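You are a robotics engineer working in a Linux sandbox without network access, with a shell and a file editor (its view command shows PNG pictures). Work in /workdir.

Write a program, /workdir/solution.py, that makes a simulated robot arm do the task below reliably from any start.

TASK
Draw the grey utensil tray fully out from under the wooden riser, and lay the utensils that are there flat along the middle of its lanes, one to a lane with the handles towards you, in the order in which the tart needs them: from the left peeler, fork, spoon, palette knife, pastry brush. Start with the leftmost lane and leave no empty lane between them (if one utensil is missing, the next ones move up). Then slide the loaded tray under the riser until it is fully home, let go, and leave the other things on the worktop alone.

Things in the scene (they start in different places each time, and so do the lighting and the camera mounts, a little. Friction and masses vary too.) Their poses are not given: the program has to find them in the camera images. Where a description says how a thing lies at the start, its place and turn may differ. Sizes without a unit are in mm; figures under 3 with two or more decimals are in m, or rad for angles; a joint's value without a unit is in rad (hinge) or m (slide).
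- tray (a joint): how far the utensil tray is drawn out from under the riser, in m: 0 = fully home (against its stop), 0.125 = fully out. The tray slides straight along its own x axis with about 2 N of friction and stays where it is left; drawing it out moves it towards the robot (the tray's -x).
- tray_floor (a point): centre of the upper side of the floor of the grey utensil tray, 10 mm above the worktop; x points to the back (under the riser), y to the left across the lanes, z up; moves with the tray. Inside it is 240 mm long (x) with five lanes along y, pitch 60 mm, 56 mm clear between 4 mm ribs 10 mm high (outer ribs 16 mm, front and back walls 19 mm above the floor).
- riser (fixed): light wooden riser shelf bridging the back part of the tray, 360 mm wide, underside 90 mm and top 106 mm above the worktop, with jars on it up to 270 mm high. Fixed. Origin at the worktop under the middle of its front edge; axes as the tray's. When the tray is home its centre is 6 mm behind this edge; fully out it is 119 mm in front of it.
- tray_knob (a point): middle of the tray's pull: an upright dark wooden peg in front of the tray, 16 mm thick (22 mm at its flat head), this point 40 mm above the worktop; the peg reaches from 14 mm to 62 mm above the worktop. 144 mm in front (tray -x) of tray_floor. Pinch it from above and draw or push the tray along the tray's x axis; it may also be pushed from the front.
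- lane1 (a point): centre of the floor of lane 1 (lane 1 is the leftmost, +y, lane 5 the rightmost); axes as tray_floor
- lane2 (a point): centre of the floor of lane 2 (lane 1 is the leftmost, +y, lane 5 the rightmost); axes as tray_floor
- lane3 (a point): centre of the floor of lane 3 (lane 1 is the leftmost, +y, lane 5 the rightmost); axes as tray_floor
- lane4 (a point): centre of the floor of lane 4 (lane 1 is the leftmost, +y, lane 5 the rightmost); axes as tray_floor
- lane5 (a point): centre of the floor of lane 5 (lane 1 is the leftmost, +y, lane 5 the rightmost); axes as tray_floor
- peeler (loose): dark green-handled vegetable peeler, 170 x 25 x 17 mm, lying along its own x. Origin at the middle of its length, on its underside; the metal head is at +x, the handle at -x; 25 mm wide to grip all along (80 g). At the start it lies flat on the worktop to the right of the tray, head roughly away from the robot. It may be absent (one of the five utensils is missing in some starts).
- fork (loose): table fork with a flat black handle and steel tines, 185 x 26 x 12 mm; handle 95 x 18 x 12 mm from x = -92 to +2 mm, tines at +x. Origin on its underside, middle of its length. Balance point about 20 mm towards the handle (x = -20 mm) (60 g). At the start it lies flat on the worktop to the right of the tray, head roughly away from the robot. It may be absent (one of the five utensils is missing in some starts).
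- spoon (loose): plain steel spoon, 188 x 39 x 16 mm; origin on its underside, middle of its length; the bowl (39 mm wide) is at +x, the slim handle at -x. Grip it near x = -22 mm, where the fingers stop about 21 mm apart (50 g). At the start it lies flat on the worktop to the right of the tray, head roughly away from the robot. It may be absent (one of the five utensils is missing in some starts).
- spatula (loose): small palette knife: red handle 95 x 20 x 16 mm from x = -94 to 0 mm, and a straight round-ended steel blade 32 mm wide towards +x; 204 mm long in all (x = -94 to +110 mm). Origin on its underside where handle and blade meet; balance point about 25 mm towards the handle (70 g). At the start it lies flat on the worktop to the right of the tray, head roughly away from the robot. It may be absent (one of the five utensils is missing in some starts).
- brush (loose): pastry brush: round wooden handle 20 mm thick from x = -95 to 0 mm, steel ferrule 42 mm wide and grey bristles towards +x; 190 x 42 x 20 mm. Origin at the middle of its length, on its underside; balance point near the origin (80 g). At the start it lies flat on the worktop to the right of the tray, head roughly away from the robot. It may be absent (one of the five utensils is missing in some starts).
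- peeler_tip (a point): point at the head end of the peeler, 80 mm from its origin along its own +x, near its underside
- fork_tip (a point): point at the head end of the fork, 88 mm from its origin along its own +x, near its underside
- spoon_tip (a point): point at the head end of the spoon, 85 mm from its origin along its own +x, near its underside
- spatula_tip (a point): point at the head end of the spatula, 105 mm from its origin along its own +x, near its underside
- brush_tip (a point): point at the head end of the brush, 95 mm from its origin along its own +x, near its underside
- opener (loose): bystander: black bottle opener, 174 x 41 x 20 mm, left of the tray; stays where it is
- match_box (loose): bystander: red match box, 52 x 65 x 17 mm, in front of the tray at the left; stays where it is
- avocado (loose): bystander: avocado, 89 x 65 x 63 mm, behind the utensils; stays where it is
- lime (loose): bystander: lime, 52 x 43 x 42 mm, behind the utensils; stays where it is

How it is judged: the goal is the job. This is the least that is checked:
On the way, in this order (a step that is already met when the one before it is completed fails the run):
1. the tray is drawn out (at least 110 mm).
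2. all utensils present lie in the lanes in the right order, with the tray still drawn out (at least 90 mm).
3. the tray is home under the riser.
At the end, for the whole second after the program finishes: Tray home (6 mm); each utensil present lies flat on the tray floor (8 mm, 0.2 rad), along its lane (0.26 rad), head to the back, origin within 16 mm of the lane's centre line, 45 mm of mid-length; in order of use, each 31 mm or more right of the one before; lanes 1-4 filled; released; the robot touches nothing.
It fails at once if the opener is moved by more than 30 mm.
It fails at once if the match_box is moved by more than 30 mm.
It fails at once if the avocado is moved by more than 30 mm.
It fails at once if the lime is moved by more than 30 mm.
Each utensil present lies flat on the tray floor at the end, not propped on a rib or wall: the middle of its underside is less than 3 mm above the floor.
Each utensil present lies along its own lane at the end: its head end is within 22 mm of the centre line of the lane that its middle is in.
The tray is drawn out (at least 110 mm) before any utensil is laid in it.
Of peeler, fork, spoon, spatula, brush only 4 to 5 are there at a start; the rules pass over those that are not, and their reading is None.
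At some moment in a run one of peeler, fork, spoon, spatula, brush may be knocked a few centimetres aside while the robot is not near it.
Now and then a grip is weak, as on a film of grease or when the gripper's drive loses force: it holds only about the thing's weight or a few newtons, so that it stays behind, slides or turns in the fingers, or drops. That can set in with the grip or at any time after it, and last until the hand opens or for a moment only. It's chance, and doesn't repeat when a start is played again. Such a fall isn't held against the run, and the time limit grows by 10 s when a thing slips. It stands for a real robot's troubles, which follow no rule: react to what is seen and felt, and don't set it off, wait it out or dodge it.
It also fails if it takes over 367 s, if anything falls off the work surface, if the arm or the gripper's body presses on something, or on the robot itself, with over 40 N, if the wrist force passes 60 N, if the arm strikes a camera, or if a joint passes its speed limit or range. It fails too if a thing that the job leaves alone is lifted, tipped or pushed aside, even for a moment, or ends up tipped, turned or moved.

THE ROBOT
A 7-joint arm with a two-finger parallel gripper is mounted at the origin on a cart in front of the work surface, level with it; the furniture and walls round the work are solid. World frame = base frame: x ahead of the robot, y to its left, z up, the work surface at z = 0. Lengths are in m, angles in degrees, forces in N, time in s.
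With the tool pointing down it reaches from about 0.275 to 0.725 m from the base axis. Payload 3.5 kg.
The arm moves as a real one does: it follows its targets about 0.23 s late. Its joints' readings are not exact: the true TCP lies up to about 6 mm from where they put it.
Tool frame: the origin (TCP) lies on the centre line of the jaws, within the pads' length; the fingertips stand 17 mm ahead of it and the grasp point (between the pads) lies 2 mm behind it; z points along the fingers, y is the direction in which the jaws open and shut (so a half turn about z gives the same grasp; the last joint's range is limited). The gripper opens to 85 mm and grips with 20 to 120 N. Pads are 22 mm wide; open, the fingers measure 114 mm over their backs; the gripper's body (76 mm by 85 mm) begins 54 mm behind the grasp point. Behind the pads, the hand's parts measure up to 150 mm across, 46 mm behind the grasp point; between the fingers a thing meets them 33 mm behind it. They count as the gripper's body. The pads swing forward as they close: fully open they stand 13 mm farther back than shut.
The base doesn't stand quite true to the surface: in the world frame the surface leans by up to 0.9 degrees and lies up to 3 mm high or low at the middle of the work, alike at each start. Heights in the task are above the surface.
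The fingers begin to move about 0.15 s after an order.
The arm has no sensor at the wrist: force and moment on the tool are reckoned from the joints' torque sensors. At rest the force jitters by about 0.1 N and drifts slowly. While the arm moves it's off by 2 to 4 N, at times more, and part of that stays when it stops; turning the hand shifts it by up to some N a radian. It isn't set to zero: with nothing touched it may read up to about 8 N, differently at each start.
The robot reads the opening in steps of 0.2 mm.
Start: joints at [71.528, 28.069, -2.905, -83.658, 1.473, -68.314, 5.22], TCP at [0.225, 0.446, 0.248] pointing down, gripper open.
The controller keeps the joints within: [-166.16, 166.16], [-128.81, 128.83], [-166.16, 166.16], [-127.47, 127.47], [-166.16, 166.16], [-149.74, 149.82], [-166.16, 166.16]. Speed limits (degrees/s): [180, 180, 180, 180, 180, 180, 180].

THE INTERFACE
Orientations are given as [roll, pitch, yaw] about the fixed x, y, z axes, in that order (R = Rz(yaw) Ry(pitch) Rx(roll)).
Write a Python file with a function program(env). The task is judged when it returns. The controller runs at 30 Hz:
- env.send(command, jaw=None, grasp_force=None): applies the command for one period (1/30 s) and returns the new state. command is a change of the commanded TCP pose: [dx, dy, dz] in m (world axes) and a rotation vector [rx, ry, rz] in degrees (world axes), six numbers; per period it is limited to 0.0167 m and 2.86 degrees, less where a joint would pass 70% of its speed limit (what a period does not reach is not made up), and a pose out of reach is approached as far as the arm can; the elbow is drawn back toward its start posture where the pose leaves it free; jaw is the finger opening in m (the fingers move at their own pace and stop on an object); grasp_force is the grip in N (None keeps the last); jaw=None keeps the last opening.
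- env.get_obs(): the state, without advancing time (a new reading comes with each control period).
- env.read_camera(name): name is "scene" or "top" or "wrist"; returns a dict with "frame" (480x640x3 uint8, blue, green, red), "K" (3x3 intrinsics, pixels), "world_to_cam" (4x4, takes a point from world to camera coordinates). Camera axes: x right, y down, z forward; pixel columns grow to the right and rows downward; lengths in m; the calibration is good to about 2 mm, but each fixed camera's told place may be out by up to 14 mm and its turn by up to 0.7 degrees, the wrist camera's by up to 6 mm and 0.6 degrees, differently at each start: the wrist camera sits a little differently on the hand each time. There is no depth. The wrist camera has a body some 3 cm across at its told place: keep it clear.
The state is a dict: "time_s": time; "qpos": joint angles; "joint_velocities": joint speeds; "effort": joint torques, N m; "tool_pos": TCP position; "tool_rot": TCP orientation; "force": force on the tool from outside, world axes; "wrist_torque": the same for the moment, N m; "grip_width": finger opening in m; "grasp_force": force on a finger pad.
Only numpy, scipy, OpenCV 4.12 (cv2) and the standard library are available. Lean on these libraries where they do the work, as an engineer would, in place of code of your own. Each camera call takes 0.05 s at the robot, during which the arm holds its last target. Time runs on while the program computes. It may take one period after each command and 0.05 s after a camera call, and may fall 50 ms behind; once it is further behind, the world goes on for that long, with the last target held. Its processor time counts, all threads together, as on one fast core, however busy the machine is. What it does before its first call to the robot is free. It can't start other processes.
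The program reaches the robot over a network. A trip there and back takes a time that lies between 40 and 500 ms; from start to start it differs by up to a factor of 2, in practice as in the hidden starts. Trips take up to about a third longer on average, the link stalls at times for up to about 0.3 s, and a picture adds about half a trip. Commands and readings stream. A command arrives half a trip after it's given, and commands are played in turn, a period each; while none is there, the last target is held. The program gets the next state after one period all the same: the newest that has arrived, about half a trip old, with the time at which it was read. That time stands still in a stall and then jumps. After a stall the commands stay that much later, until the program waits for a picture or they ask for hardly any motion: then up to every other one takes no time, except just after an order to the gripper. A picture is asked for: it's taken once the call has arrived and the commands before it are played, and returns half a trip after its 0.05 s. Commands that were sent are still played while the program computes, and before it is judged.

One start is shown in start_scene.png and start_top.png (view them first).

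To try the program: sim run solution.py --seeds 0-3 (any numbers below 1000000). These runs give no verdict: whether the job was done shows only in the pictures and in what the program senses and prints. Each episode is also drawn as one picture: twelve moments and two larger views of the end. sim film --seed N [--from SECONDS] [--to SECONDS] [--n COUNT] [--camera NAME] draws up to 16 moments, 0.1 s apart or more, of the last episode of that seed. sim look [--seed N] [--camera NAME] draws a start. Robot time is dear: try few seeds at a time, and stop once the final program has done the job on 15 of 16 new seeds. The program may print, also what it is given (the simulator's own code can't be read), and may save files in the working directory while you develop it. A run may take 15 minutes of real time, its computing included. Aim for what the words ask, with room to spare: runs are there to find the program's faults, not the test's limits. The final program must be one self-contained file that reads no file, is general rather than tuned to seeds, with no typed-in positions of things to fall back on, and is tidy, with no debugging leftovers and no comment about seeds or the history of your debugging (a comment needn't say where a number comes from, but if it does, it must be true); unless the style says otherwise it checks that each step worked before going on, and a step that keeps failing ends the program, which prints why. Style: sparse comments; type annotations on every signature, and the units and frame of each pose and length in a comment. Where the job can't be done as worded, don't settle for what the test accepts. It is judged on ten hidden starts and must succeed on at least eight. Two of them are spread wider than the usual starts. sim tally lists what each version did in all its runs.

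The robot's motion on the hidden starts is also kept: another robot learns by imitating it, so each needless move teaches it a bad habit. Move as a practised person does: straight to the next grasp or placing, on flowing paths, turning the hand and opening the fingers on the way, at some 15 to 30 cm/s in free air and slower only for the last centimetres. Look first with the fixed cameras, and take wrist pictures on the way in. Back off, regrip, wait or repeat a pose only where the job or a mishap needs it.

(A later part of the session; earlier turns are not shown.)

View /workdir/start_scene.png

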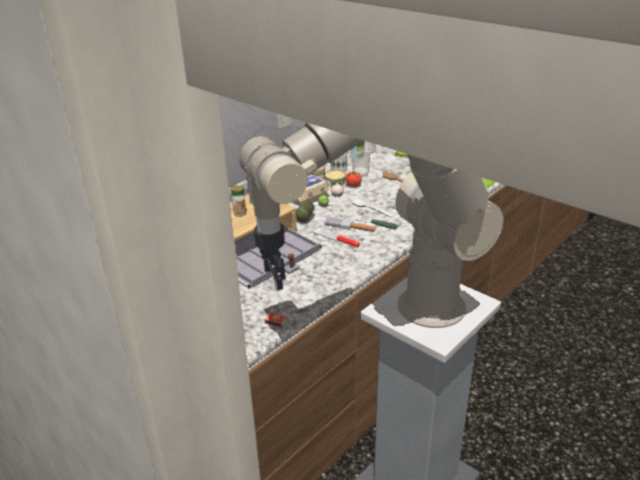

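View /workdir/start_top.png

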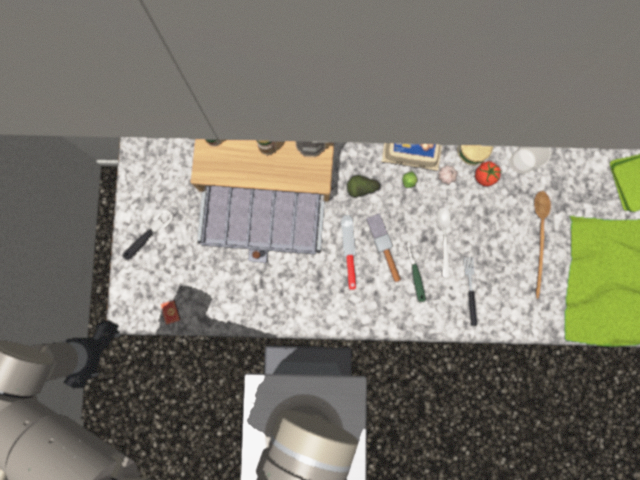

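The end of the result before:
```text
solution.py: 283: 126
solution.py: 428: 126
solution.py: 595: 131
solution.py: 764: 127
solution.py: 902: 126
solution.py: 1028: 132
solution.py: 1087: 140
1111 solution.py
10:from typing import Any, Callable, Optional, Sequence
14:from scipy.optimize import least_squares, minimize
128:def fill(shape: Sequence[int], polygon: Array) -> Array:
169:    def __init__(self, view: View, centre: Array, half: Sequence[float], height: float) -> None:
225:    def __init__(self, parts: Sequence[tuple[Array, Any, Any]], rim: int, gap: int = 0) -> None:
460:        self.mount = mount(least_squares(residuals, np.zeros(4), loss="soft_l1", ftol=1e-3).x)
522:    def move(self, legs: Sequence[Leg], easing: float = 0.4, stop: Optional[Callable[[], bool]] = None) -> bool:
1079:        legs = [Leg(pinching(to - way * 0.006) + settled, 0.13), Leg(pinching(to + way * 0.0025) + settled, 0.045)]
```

```bash
cd /workdir && awk 'length>120{print FNR": "$0}' solution.py; sed -n '585,1111p' solution.py
```

```text
71:     Kind("fork", ((-92, 18), (2, 18), (3, 7), (44, 7), (45, 26), (60, 26), (93, 26)), 0.002, -0.020, 0.018, 0.012, 0.003),
74:     Kind("palette knife", ((-94, 20), (0, 20), (1, 30), (95, 32), (105, 24), (110, 8)), 0.0, -0.025, 0.020, 0.016, 0.004),
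281: HANDLE_STENCILS = {kind: Stencil([(kind.outline(end=kind.handle_end), FILLED, EMPTY)], 5) for kind in (PEELER, FORK, KNIFE)}
283: HANDLE_STENCILS[BRUSH] = Stencil([(BRUSH.outline(end=0.0), FILLED, EMPTY), (box(0.005, 0.030, 0.005), 0.2 * EMPTY, 0 * EMPTY),
428:         finger = [(x, half + y, tip - z) for x in (-0.011, 0.011) for y, z in ((0, 0), (0.008, 0), (0, 0.04), (0.016, 0.014))]
508:         self.target = np.append(self.START if at_start else self.state["tool_pos"], np.radians(self.state["tool_rot"][2]))
532:         orders = {int(t) + (len(window) // 2 if t else 0): leg.jaw for t, leg in zip(times, legs) if leg.jaw is not None}
595: FINGER_GAPS = ((0.010, 0.0), (0.007, 0.0004), (0.005, 0.0009), (0.0035, 0.0018), (0.002, 0.004), (0.0007, 0.009), (-0.0007, 0.012))
653:         view = View(top["frame"], top["K"], np.linalg.inv(top["world_to_cam"]), np.ones(top["frame"].shape[:2], np.uint8))
764:                 lowest = max(highest(along, 0.012, face, y + side * 0.008), highest(along, 0.012, y, y + side * 0.015) - 0.009)
772:             (left_cost, left, left_low), (right_cost, right, right_low) = (finger(along, s * width / 2) for s in (1, -1))
843:     def spot(self, kind: Kind, view: View, radius: Any, swing: float, least: float, height: Optional[float] = None) -> float:
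902:         self.arm.move([Leg(goal + [0, 0, above, 0], BRISK, jaw), Leg(goal + [0, 0, 0.007, 0], 0.13), Leg(goal, GENTLE)], 0.33)
1028:             pending = [kind for kind in self.poses if not (self.spot(kind, view, (0.04, 0.02), 0.14, 0.3) and self.well_laid(kind))]
1087:             felt = (held_back > 0.0018 and self.arm.resistance(direction, rest) > 4.0) or self.arm.press(direction, 0.006, CREEP, rest, 6.5)
FREE, BRISK, GENTLE, CREEP = 0.27, 0.16, 0.05, 0.0045  # m/s
DOWN = np.array([0.0, 0.0, -1.0])
LOOK_HEIGHT, WIDE_LOOK_HEIGHT = 0.115, 0.19  # m, of the TCP for wrist pictures
CARRY_HEIGHT = 0.075  # m, of a carried utensil's underside: clear of the knob and the fruit
LOOK_OPENING = 0.052  # m, leaves a view of a handle between the fingers
REACH = (0.29, 0.70)  # m from the base axis, within which pictures are taken
OFF_MIDDLE = 0.009  # m from a lane's centre line, beyond which a utensil is laid again
ATTEMPTS = 5
FORK_NECK = (0.023, 0.007)  # m, x and width: where a finger fits in when the fork lies against a rib
# Gaps between a finger and a utensil on the way down, each with the depth of grip it is worth giving up; m.
FINGER_GAPS = ((0.010, 0.0), (0.007, 0.0004), (0.005, 0.0009), (0.0035, 0.0018), (0.002, 0.004), (0.0007, 0.009), (-0.0007, 0.012))


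@dataclass(frozen=True)
class Grasp:
    """How a utensil is to be taken; lengths in m."""

    along: float  # x of the TCP in the utensil's frame
    across: float  # its y
    width: float  # of the utensil there
    opening: float
    tip: float  # height of the fingertips
    cramped: bool  # ribs or neighbours are close enough to be met on the way down
    blocked: bool  # they keep the fingers from getting a hold


class Hold:
    """What the fingers feel of a utensil, from the moment they have shut on it."""

    def __init__(self, arm: Arm) -> None:
        self.arm = arm
        self.width = arm.opening  # m
        self.last_held_at = arm.target[[0, 1, 3]]  # pose of the hand
        self.forces: list[float] = []  # N, on a pad

    def lost(self) -> bool:
        """Take a reading; True if the fingers have shut on nothing."""
        state = self.arm.state
        self.forces.append(state["grasp_force"])
        if self.arm.opening > self.width - 0.003:
            self.last_held_at = np.append(state["tool_pos"][:2], np.radians(state["tool_rot"][2]))
        return self.arm.opening < 0.5 * self.width

    def lost_at_rest(self) -> bool:
        """The same, but fingers that may be on their way shut are given the time to get there."""
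        if self.arm.opening < self.width - 0.002 or not self.arm.gripping:
            self.arm.hold(0.25)
        return self.lost()

    @property
    def steady(self) -> bool:
        """Whether the grip has kept its force since it settled; after a lapse it comes back harder."""
        return self.forces[-1] > 0.75 * GRIP_FORCE and self.forces[-1] - min(self.forces[8:]) < 3.0


def grid(xs: Any, ys: Any) -> Array:
    return np.stack(np.meshgrid(xs, ys, indexing="ij"), axis=-1)


class Job:
    def __init__(self, env: Any) -> None:
        self.arm = Arm(env)
        tool = np.eye(4)
        wrist = self.arm.picture("wrist")
        tool[:3, :3] = Rotation.from_euler("xyz", self.arm.state["tool_rot"], degrees=True).as_matrix()
        tool[:3, 3] = self.arm.state["tool_pos"]
        self.camera = WristCamera(np.linalg.inv(wrist["world_to_cam"] @ tool))
        top = self.arm.picture("top")
        view = View(top["frame"], top["K"], np.linalg.inv(top["world_to_cam"]), np.ones(top["frame"].shape[:2], np.uint8))
        self.home, self.out = survey_tray(view)  # tray's pose when home; how far it is drawn out, m
        found = survey_utensils(view, self.tray)
        self.poses = {kind: found[kind][0] for kind in KINDS}  # in the order of use
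        # One utensil may be absent. If the top camera cannot tell, the wrist camera will.
        faintest = min(KINDS, key=lambda kind: found[kind][1] - (0.1 if kind is SPOON else 0))
        margin = found[faintest][1] - (0.49 if faintest is SPOON else 0.35)
        self.doubtful = faintest if 0 <= margin < 0.08 else None
        if margin < 0:
            del self.poses[faintest]
        self.failed_tries: Counter[Kind] = Counter()  # in a row
        self.seen_close: set[Kind] = set()

    @property
    def tray(self) -> Array:
        return shifted(self.home, -self.out)

    @property
    def riser_x(self) -> float:
        """Tray x (m) of the riser's front edge."""
        return self.out - HOME_BEHIND_EDGE

    def run(self) -> None:
        self.clear_tray_path()
        self.locate_tray()
        self.slide_tray(TRAVEL)
        self.load_tray()
        self.slide_tray(0.0)
        self.arm.move([Leg(self.at(shifted(self.tray, KNOB_X), KNOB_TOP + 0.05), BRISK)])
        print("Done:", ", ".join(kind.name for kind in self.poses), "laid in the tray, and the tray is home.")

    # ---- geometry

    def at(self, pose: Array, height: float) -> Array:
        """TCP [x, y, z, yaw] (world) at a height over the pose, the yaw within the last joint's range."""
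        easiest = np.arctan2(pose[1], pose[0]) + 0.25
        return np.array([pose[0], pose[1], worktop_z(pose) + height, easiest + wrap(pose[2] - easiest)])

    def route(self, start: Array, goal: Array, limit: float) -> list[Leg]:
        """Legs from start to goal (TCP, world) that keep before tray x = limit (m) along the riser."""
        (x0, y0), (x1, y1) = to_local(self.tray, [start[:2], goal[:2]])
        corner_y = max(-RISER_HALF_WIDTH - 0.08, min(y0, y1))
        if max(y0, y1) > corner_y and max(x0, x1) > limit + 0.005:
            share = (corner_y - y0) / (y1 - y0)
            if x0 + share * (x1 - x0) > limit + 0.005:
                via = start + share * (goal - start)
                via[:3] = *to_world(self.tray, [limit, corner_y]), max(start[2], goal[2])
                return [Leg(via, FREE), Leg(goal, FREE)]
        return [Leg(goal, FREE)]

    def travel(self, goal: Array, jaw: Optional[float]) -> None:
        """Take the empty hand up clear of the tray and over to goal (TCP, world)."""
        legs, start = [], self.arm.target.copy()
        clear_z = worktop_z(start) + KNOB_TOP + 0.025
        if start[2] < clear_z:
            above_walls = start[2] > worktop_z(start) + WALL_TOP + fingertip_z(0.0)
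            start[2] = clear_z
            legs.append(Leg(start, BRISK, jaw if above_walls else None))
        first, *rest = self.route(start, goal, self.riser_x - 0.1)
        self.arm.move([*legs, Leg(first.to, first.speed, jaw), *rest])

    def terrain(self, points: Array, without: Kind) -> Array:
        """Height (m) of the tray, the riser and the other utensils at world points."""
        x, y = np.moveaxis(to_local(self.tray, points), -1, 0)
        in_tray = (abs(x) < TRAY_HALF[0]) & (abs(y) < TRAY_HALF[1])
        parts = (
            (0.106, (x > self.riser_x) & (abs(y) < RISER_HALF_WIDTH)),
            (KNOB_TOP, np.hypot(x - KNOB_X, y) < 0.012),
            (WALL_TOP, in_tray & (abs(x) > 0.120)),
            (0.026, in_tray & (abs(abs(y) - 0.151) < 0.003)),  # outer ribs
            (RIB_TOP, in_tray & (abs(y % LANE_PITCH - 0.030) < 0.002)),
            (FLOOR, in_tray),
            (0.014, (abs(x - KNOB_X) < 0.02) & (abs(y) < 0.026)),  # the knob's foot
            (0.009, (x > self.out - 0.155) & (abs(y) < 0.171)),  # rails
        )
        height = np.select([where for _, where in parts], [top for top, _ in parts])
        for kind, pose in self.poses.items():
            if kind is not without:
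                x, y = np.moveaxis(to_local(pose, points), -1, 0)
                height = np.maximum(height, (abs(y) < kind.half_width(x)) * (self.base(pose) + kind.thickness))
        return height

    def base(self, pose: Array) -> float:
        """Height (m) of the floor under a utensil at pose: the tray's or the worktop's."""
        return FLOOR if np.all(abs(to_local(self.tray, pose[:2])) < TRAY_HALF) else 0.0

    def underside(self, kind: Kind, pose: Array) -> Callable[[float], float]:
        """Height (m) of the utensil's underside along its x, as it would rest on what is beneath it."""
        xs = np.arange(kind.profile[0][0] + 4, kind.profile[-1][0] - 3, 2) * MM
        points = grid(xs, np.linspace(-1, 1, 9))
        points[..., 1] *= np.maximum(kind.half_width(xs) - 0.003, 0)[:, None]
        beneath = self.terrain(to_world(pose, points), kind)
        beneath = np.where(beneath < KNOB_TOP, beneath, 0).max(1)
        slopes = np.linspace(-0.3, 0.3, 61)
        levels = (beneath - slopes[:, None] * (xs - kind.grip_x)).max(1)
        return lambda x: float(levels.min() + slopes[levels.argmin()] * (x - kind.grip_x))

    def plan_grasp(self, kind: Kind) -> Grasp:
        """The deepest grasp near the balance point for which the fingers and the hand have room."""
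        pose, options = self.poses[kind], []
        underside = self.underside(kind, pose)

        def highest(along: float, length: float, inner: float, outer: float) -> float:
            points = grid(along + np.linspace(-length, length, 9), np.linspace(inner, outer, 12))
            return float(self.terrain(to_world(pose, points), kind).max())

        def finger(along: float, face: float) -> tuple[float, float, float]:
            """For the finger beside the face at y (m): the cost, its gap, and how low its tip can go."""
            choices, side = [], np.sign(face)
            for gap, cost in FINGER_GAPS:
                y = face + side * gap
                lowest = max(highest(along, 0.012, face, y + side * 0.008), highest(along, 0.012, y, y + side * 0.015) - 0.009)
                choices.append((lowest + cost, cost, gap, lowest))
                if lowest == 0:
                    break
            return min(choices)[1:]

        places = [(kind.grip_x - back, kind.grip_width) for back in np.arange(0, 0.051, 0.01)]
        for along, width in places + [FORK_NECK] * (kind is FORK):
            (left_cost, left, left_low), (right_cost, right, right_low) = (finger(along, s * width / 2) for s in (1, -1))
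            lowest = max(left_low, right_low, highest(along, 0.045, -0.08, 0.08) - 0.058)
            tip = max(lowest + 0.0015, min(underside(along), lowest) + kind.tip_height)
            hang = max(kind.tip_height, tip - underside(along))
            cramped, blocked = lowest > 0 or min(left, right) < 0.005, hang > kind.thickness - 0.003
            cost = hang - kind.tip_height + left_cost + right_cost + 0.06 * abs(along - kind.grip_x) + 0.02 * blocked
            options.append((cost, Grasp(along, (left - right) / 2, width, width + left + right, tip, cramped, blocked)))
            if cost < 0.0006:
                break
        return min(options, key=lambda option: option[0])[1]

    def lane_pose(self, kind: Kind) -> Array:
        return shifted(self.tray, -kind.middle_x, (2 - list(self.poses).index(kind)) * LANE_PITCH)

    def off_middle(self, kind: Kind) -> float:
        """How far (m) the utensil's origin is from the centre line of its lane."""
        return abs(float(to_local(self.lane_pose(kind), self.poses[kind][:2])[1]))

    def well_laid(self, kind: Kind) -> bool:
        """Whether it lies along the middle of its lane; one that resists centring need only lie inside it."""
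        outline = to_local(self.lane_pose(kind), to_world(self.poses[kind], kind.outline())) - [kind.middle_x, 0]
        allowed = OFF_MIDDLE if self.failed_tries[kind] < 3 else 0.015
        return bool(np.all(abs(outline) < [0.1225, 0.031]) and self.off_middle(kind) < allowed)

    # ---- looking

    def look_from(self, goal: Array) -> View:
        """Take the empty hand to goal (TCP, world), or as near as reach and riser allow, and take a wrist picture."""
        radius = np.linalg.norm(goal[:2])
        goal = np.r_[goal[:2] * np.clip(radius, *REACH) / radius, goal[2:]]
        x, y = to_local(self.tray, goal[:2])
        if abs(y) < RISER_HALF_WIDTH + 0.07:
            goal = np.r_[to_world(self.tray, [min(x, self.riser_x - 0.05), y]), goal[2:]]
        self.travel(goal, LOOK_OPENING)
        picture = self.arm.picture("wrist")
        if abs(self.arm.opening - LOOK_OPENING) < 0.0005 and len(self.camera.pad_points) < 8:
            self.camera.calibrate(picture, self.arm.opening)
        return self.camera.view(picture, self.arm.opening)

    def look(self) -> View:
        return self.camera.view(self.arm.picture("wrist"), self.arm.opening)

    def sight(self, kind: Kind, view: View, guess: Array, radius: Any, swing: float,
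              height: Optional[float] = None) -> tuple[Array, float]:
        """The utensil's pose in a wrist view, and the share of it in sight: 0 if it is not there.

        A height (m) is given for one between the fingers, whose black would hide the fork's handle.
        """
        by_steel = kind is SPOON or (kind is FORK and height is not None)
        height = self.base(guess) + kind.thickness / 2 if height is None else height
        reach = 0.115 * np.minimum(1, abs(turn(guess[2])[:, 0]) + swing + 0.25)
        area = Map(view, guess, reach + np.max(radius), height)
        area.valid &= ~area.region(self.tray, box(self.riser_x, 1, RISER_HALF_WIDTH))
        for other, pose in self.poses.items():
            if other is not kind and (by_steel or (kind, other) == (FORK, PEELER)):
                area.valid &= ~area.region(pose, other.outline(), 1)
< truncated lines 259-270 >
...(pose, kind.profile[0][0] * MM + kind.handle_end) + [0, 0, np.pi]
            pose = max(pose, reverse, key=lambda p: head_edge_share(kind, area, p) + 0.1 * np.cos(p[2] - guess[2]))
        return np.append(pose[:2], wrap(pose[2])), share if found else 0.0

    def spot(self, kind: Kind, view: View, radius: Any, swing: float, least: float, height: Optional[float] = None) -> float:
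        """Update the utensil's pose if at least this share of it is seen; returns the share, else 0."""
        pose, share = self.sight(kind, view, self.poses[kind], radius, swing, height)
        if share < least:
            return 0.0
        self.poses[kind] = pose
        self.seen_close.add(kind)
        return share

    def shift_unseen(self, offset: Array) -> None:
        """Apply an error of the top camera (m, world) to the utensils that only it has seen."""
        for kind in set(self.poses) - self.seen_close:
            self.poses[kind] = self.poses[kind] + [*offset, 0]

    def approach(self, kind: Kind, lost: bool) -> bool:
        """Bring the hand over the utensil and fix its pose and its neighbours'; False if it is not found."""
        for _ in range(3):
            guess, first_sight = self.poses[kind], kind not in self.seen_close
            view = self.look_from(self.at(shifted(guess, kind.grip_x), LOOK_HEIGHT))
            share = 0.0 if lost else self.spot(kind, view, 0.03, 0.2, 0.7)
            share = share or self.spot(kind, view, 0.11, np.pi if lost else 1.2, 0.35)
            if share >= 0.7:
                break
            if not share and (kind is self.doubtful or not self.search(kind)):
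                return False
        if share < 0.5:
            return False
        if first_sight and np.linalg.norm(self.poses[kind][:2] - guess[:2]) < 0.02:
            self.shift_unseen(self.poses[kind][:2] - guess[:2])
        self.check_neighbours(kind, view)
        return True

    def check_neighbours(self, kind: Kind, view: View) -> None:
        """Update the utensils that lie, or may have been knocked, where the fingers are to go down."""
        grip = shifted(self.poses[kind], kind.grip_x)[:2]
        for other, pose in self.poses.items():
            near = np.linalg.norm(to_world(pose, other.outline()) - grip, axis=1).min() < 0.14
            if other is not kind and near and not self.spot(other, view, 0.015, 0.07, 0.3):
                knocked, share = self.sight(other, view, np.append(grip, pose[2]), (0.12, 0.07), 0.55)
                if share > 0.2:
                    self.poses[other] = knocked

    def search(self, kind: Kind) -> bool:
        """Look for a lost utensil from higher up, over the tray and the worktop, nearest first."""
        last = self.poses[kind]
        stops = [np.array([self.tray[0] - 0.02, self.tray[1] - offset, 0.0]) for offset in (0.0, 0.28, 0.56)]
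        for stop in sorted(stops, key=lambda stop: np.linalg.norm(stop[:2] - last[:2])):
            view = self.look_from(self.at(stop, WIDE_LOOK_HEIGHT))
            pose, share = self.sight(kind, view, np.append(stop[:2], last[2]), 0.2, np.pi)
            if share > 0.4:
                self.poses[kind] = pose
                return True
        return False

    # ---- utensils

    def descend(self, goal: Array, jaw: Optional[float] = None) -> None:
        """Line up over goal (TCP, world) on the way down, and arrive gently."""
        above = np.clip(self.arm.target[2] - goal[2], 0.007, 0.045)
        self.arm.move([Leg(goal + [0, 0, above, 0], BRISK, jaw), Leg(goal + [0, 0, 0.007, 0], 0.13), Leg(goal, GENTLE)], 0.33)

    def feel_down(self, z: float) -> None:
        """Creep down to world z (m), or until something is in the way."""
        self.arm.hold(0.5)
        if self.arm.press(DOWN, self.arm.target[2] - z, CREEP, self.arm.state["force"], 5.0):
            relief = self.arm.state["tool_pos"][2] + 0.001 - self.arm.target[2]
            self.arm.move([Leg(self.arm.target + [0, 0, relief, 0], GENTLE)], 0.1)

    def grip(self, kind: Kind, grasp: Grasp) -> float:
        """Go down and shut the fingers; returns how high (m) their tips are above the floor under the utensil."""
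        pose, base = shifted(self.poses[kind], grasp.along, grasp.across), self.base(self.poses[kind])
        on_floor = self.at(pose, base + fingertip_z(grasp.width))
        low = on_floor + [0, 0, grasp.tip - base, 0]
        if grasp.cramped:
            self.descend(low + [0, 0, 0.003 if grasp.blocked else kind.thickness, 0], grasp.opening)
            as_deep_as_possible = grasp.blocked or self.failed_tries[kind] > 1
            self.feel_down(on_floor[2] + kind.tip_height if as_deep_as_possible else low[2])
        else:
            self.descend(low, grasp.opening)
        self.arm.close()
        self.arm.accept_shortfall()
        return float(self.arm.target[2] - on_floor[2])

    def transfer(self, kind: Kind, grasp: Grasp, goal: Array) -> bool:
        """Pick the utensil up from under the hand and lay it at the goal pose; False if it was lost on the way."""
        hang = min(self.grip(kind, grasp), kind.thickness - 0.002)  # m, fingertips above its underside
        hold = Hold(self.arm)
        if hold.width < 0.004:
            self.arm.hold(0.3, grasp.opening)
            return False
        if kind is self.doubtful:
            self.doubtful = None

        # The carry ends with the fingertips still clear of a utensil that has fallen onto the ribs.
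        tip, base, place = fingertip_z(hold.width), self.base(goal), shifted(goal, grasp.along)
        poised = self.at(place, base + RIB_TOP - FLOOR + kind.thickness + tip)
        short_way = np.linalg.norm(self.arm.target[:2] - place[:2]) < 0.04
        carry = hang + tip + (WALL_TOP + 0.012 if short_way else CARRY_HEIGHT)
        lifted, over = self.at(self.arm.target[[0, 1, 3]], carry), self.at(place, carry)
        limit = to_local(self.tray, place[:2])[0] if base else 1.0
        legs = [Leg(lifted, BRISK), *self.route(lifted, over, limit), Leg(poised, 0.13)]
        picture = self.arm.picture("wrist") if self.arm.move(legs, 0.47, hold.lost) else None
        if picture is None or hold.lost_at_rest():
            self.poses[kind] = shifted(hold.last_held_at, -grasp.along)
            return False

        tool = self.camera.tool_pose(picture)
        held = shifted(np.append(tool[:2, 3], np.arctan2(tool[1, 0], tool[0, 0])), -grasp.along)
        height = tool[2, 3] - worktop_z(held) - tip - hang + kind.thickness / 2
        play = 0.01 if grasp.width < kind.grip_width else 0.03  # m that it could have slid; little at the fork's neck
        seen, share = self.sight(kind, self.camera.view(picture, self.arm.opening), held, (play, 0.002), 0.0, height)
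        slid = to_local(held, seen[:2])[0] if share > 0.15 else 0.0
        if not hold.steady:
            print(f"The grip on the {kind.name} faltered; setting it down by feel.")
        laid = self.at(shifted(place, -slid if abs(slid) > 0.008 else 0.0), base + hang + 0.001 + tip)
        self.set_down(laid, 0.0 if share > 0.15 and hold.steady else kind.thickness - hang)
        self.poses[kind] = goal
        return self.spot(kind, self.look(), (0.02, 0.006), 0.0, 0.15, base + kind.thickness / 2) > 0

    def set_down(self, goal: Array, sag: float) -> None:
        """Lower the hand to goal (TCP, world) and let go; the utensil may have sunk in the fingers by sag (m)."""
        # Ordered to just under the handle's width, the fingers grip as before but cannot shut over a fallen one.
        self.arm.hold(0.0, self.arm.opening - 0.001)
        self.arm.move([Leg(goal + [0, 0, sag + 0.006, 0], 0.1), Leg(goal + [0, 0, sag, 0], GENTLE)], 0.27)
        if sag:
            self.feel_down(goal[2])
        self.arm.hold(0.27, self.arm.opening + 0.006)

    def place(self, kind: Kind, goal: Callable[[], Array], done: Callable[[], bool], can_wait: bool = False) -> None:
        """Move the utensil to the goal pose, taking it again as often as mishaps demand.

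        If it can wait, one that its neighbours hem in is left until they are gone.
        """
        lost = False
        for _ in range(ATTEMPTS):
            if not self.approach(kind, lost):
                if kind is not self.doubtful:
                    raise Failure(f"the {kind.name} is nowhere to be seen lying flat")
                del self.poses[kind]
                return
            grasp = self.plan_grasp(kind)
            if done() or (can_wait and grasp.blocked):
                return
            lost = not self.transfer(kind, grasp, goal())
            if not lost and done():
                self.failed_tries[kind] = 0
                return
            self.failed_tries[kind] += 1
            print(f"The {kind.name} did not arrive as it should; looking for it again.")
        raise Failure(f"the {kind.name} could not be laid down in {ATTEMPTS} attempts")

    def in_tray_path(self, kind: Kind) -> bool:
        """Whether the tray would meet the utensil, or leave the fingers no room beside it."""
        fingers = box(kind.grip_x - 0.015, kind.grip_x + 0.015, 0.022)
        x, y = to_local(self.home, to_world(self.poses[kind], np.vstack([kind.outline(), fingers]))).T
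        return bool(np.any((x > -TRAVEL - TRAY_HALF[0] - 0.012) & (x < -TRAY_HALF[0] - self.out + 0.02)
                           & (abs(y) < TRAY_HALF[1] + 0.018)))

    def free_spot(self, kind: Kind) -> Array:
        """A pose to the right of the tray, among the other utensils, with room for the fingers."""
        others = np.vstack([to_world(pose, np.c_[np.linspace(-0.095, 0.11, 12), np.zeros(12)])
                            for other, pose in self.poses.items() if other is not kind])
        x = float(np.clip(self.poses[kind][0], others[:, 0].min() + 0.1, others[:, 0].max() - 0.1))
        right_of_tray = to_world(self.home, [[-0.25, -0.22], [0, -0.22]])[:, 1].min()

        def merit(y: float) -> float:
            line = np.c_[x + np.linspace(-0.095, 0.11, 12), np.full(12, y)]
            return min(np.linalg.norm(line[:, None] - others, axis=2).min(), 0.06) + 0.02 * y

        return np.array([x, max(right_of_tray - np.arange(0, 0.4, 0.005), key=merit), 0.0])

    def clear_tray_path(self) -> None:
        for kind in list(self.poses):
            if self.in_tray_path(kind):
                print(f"The {kind.name} lies in the tray's way; moving it aside.")
                self.place(kind, lambda: self.free_spot(kind), lambda: not self.in_tray_path(kind))

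    def load_tray(self) -> None:
        pending = list(self.poses)
        for lap in range(4):
            for kind in pending:
                can_wait = lap == 0 and kind is not pending[-1]
                self.place(kind, lambda: self.lane_pose(kind), lambda: self.well_laid(kind), can_wait)
            view = self.look_from(self.at(shifted(self.tray, -0.098), 0.17))
            self.track_knob(view, 0.03)
            pending = [kind for kind in self.poses if not (self.spot(kind, view, (0.04, 0.02), 0.14, 0.3) and self.well_laid(kind))]
            if not pending:
                for kind in self.poses:
                    if self.off_middle(kind) > OFF_MIDDLE:
                        print(f"The {kind.name} could not be centred: it is {self.off_middle(kind) / MM:.0f} mm off.")
                return
            print("Not lying right:", ", ".join(kind.name for kind in pending))
        raise Failure("the utensils keep getting out of their lanes")

    # ---- tray

    def over_knob(self) -> View:
        return self.look_from(self.at(shifted(self.tray, KNOB_X - 0.015), LOOK_HEIGHT + 0.01))

    def track_knob(self, view: View, radius: float) -> Optional[Array]:
        """Update how far the tray is drawn out from the knob; returns its world [x, y] if it is seen."""
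        knob, score = find_knob(view, shifted(self.tray, KNOB_X), radius)
        along, across = to_local(self.home, knob)
        if score < 0.4 or abs(across) > 0.008:
            return None
        self.out = min(KNOB_X - float(along), TRAVEL)
        return knob

    def locate_tray(self) -> None:
        """Fix the tray with the wrist camera on the way to the knob."""
        view, told = self.over_knob(), shifted(self.tray, KNOB_X)
        knob, score = find_knob(view, told, 0.05)
        if score < 0.4:
            raise Failure("the wrist camera does not see the tray's knob")
        yaw = find_tray_yaw(view, shifted(np.append(knob, told[2]), -KNOB_X))
        self.home = shifted(np.append(knob, yaw), self.out - KNOB_X)
        self.shift_unseen(knob - told[:2])

    def stroke(self, to: float) -> bool:
        """Pinch the knob, slide the tray to the stop at to (m drawn out) and let go; True if it got there."""
        way = 1 if to else -1
        direction = -way * np.append(turn(self.home[2])[:, 0], 0)

        def pinching(out: float) -> Array:
            return self.at(shifted(self.home, KNOB_X - out), KNOB_TOP - 0.009)

        def slipped() -> bool:
            """Whether the knob has left the fingers; until then the tray follows the hand."""
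            if self.arm.opening > 0.012:
                self.out = KNOB_X - float(to_local(self.home, self.arm.state["tool_pos"][:2])[0])
            return self.arm.opening <= 0.012

        self.descend(pinching(self.out), 0.044)
        rest, felt = self.arm.state["force"], False
        self.arm.close()
        settled = [0, 0, self.arm.state["tool_pos"][2] - self.arm.target[2], 0]
        legs = [Leg(pinching(to - way * 0.006) + settled, 0.13), Leg(pinching(to + way * 0.0025) + settled, 0.045)]
        self.arm.send(np.array(settled))
        held = not slipped() and self.arm.move(legs, 0.33, slipped)
        if held:
            for _ in range(18):
                if self.arm.resistance(direction, rest) < 8.0:
                    self.arm.hold(0.0)
            held_back = (self.arm.target[:3] - self.arm.state["tool_pos"]) @ direction
            felt = (held_back > 0.0018 and self.arm.resistance(direction, rest) > 4.0) or self.arm.press(direction, 0.006, CREEP, rest, 6.5)
            held = not slipped()
        self.arm.hold(0.3, 0.044)
        knob = self.track_knob(self.look(), 0.02) if held else None
        if knob is not None and abs(self.out - to) < (0.007 if felt else 0.002):
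            if felt:
                self.home, self.out = shifted(np.append(knob, self.home[2]), to - KNOB_X), to
            return True
        return False

    def slide_tray(self, to: float) -> None:
        for _ in range(ATTEMPTS):
            if self.stroke(to):
                return
            print("The tray did not reach its stop; taking the knob again.")
            if self.track_knob(self.over_knob(), 0.07) is None:
                raise Failure("the tray's knob is not to be seen")
        raise Failure(f"the tray did not reach its stop in {ATTEMPTS} attempts")


def program(env: Any) -> None:
    try:
        Job(env).run()
    except Failure as failure:
        print(f"Stopped: {failure}.")
```

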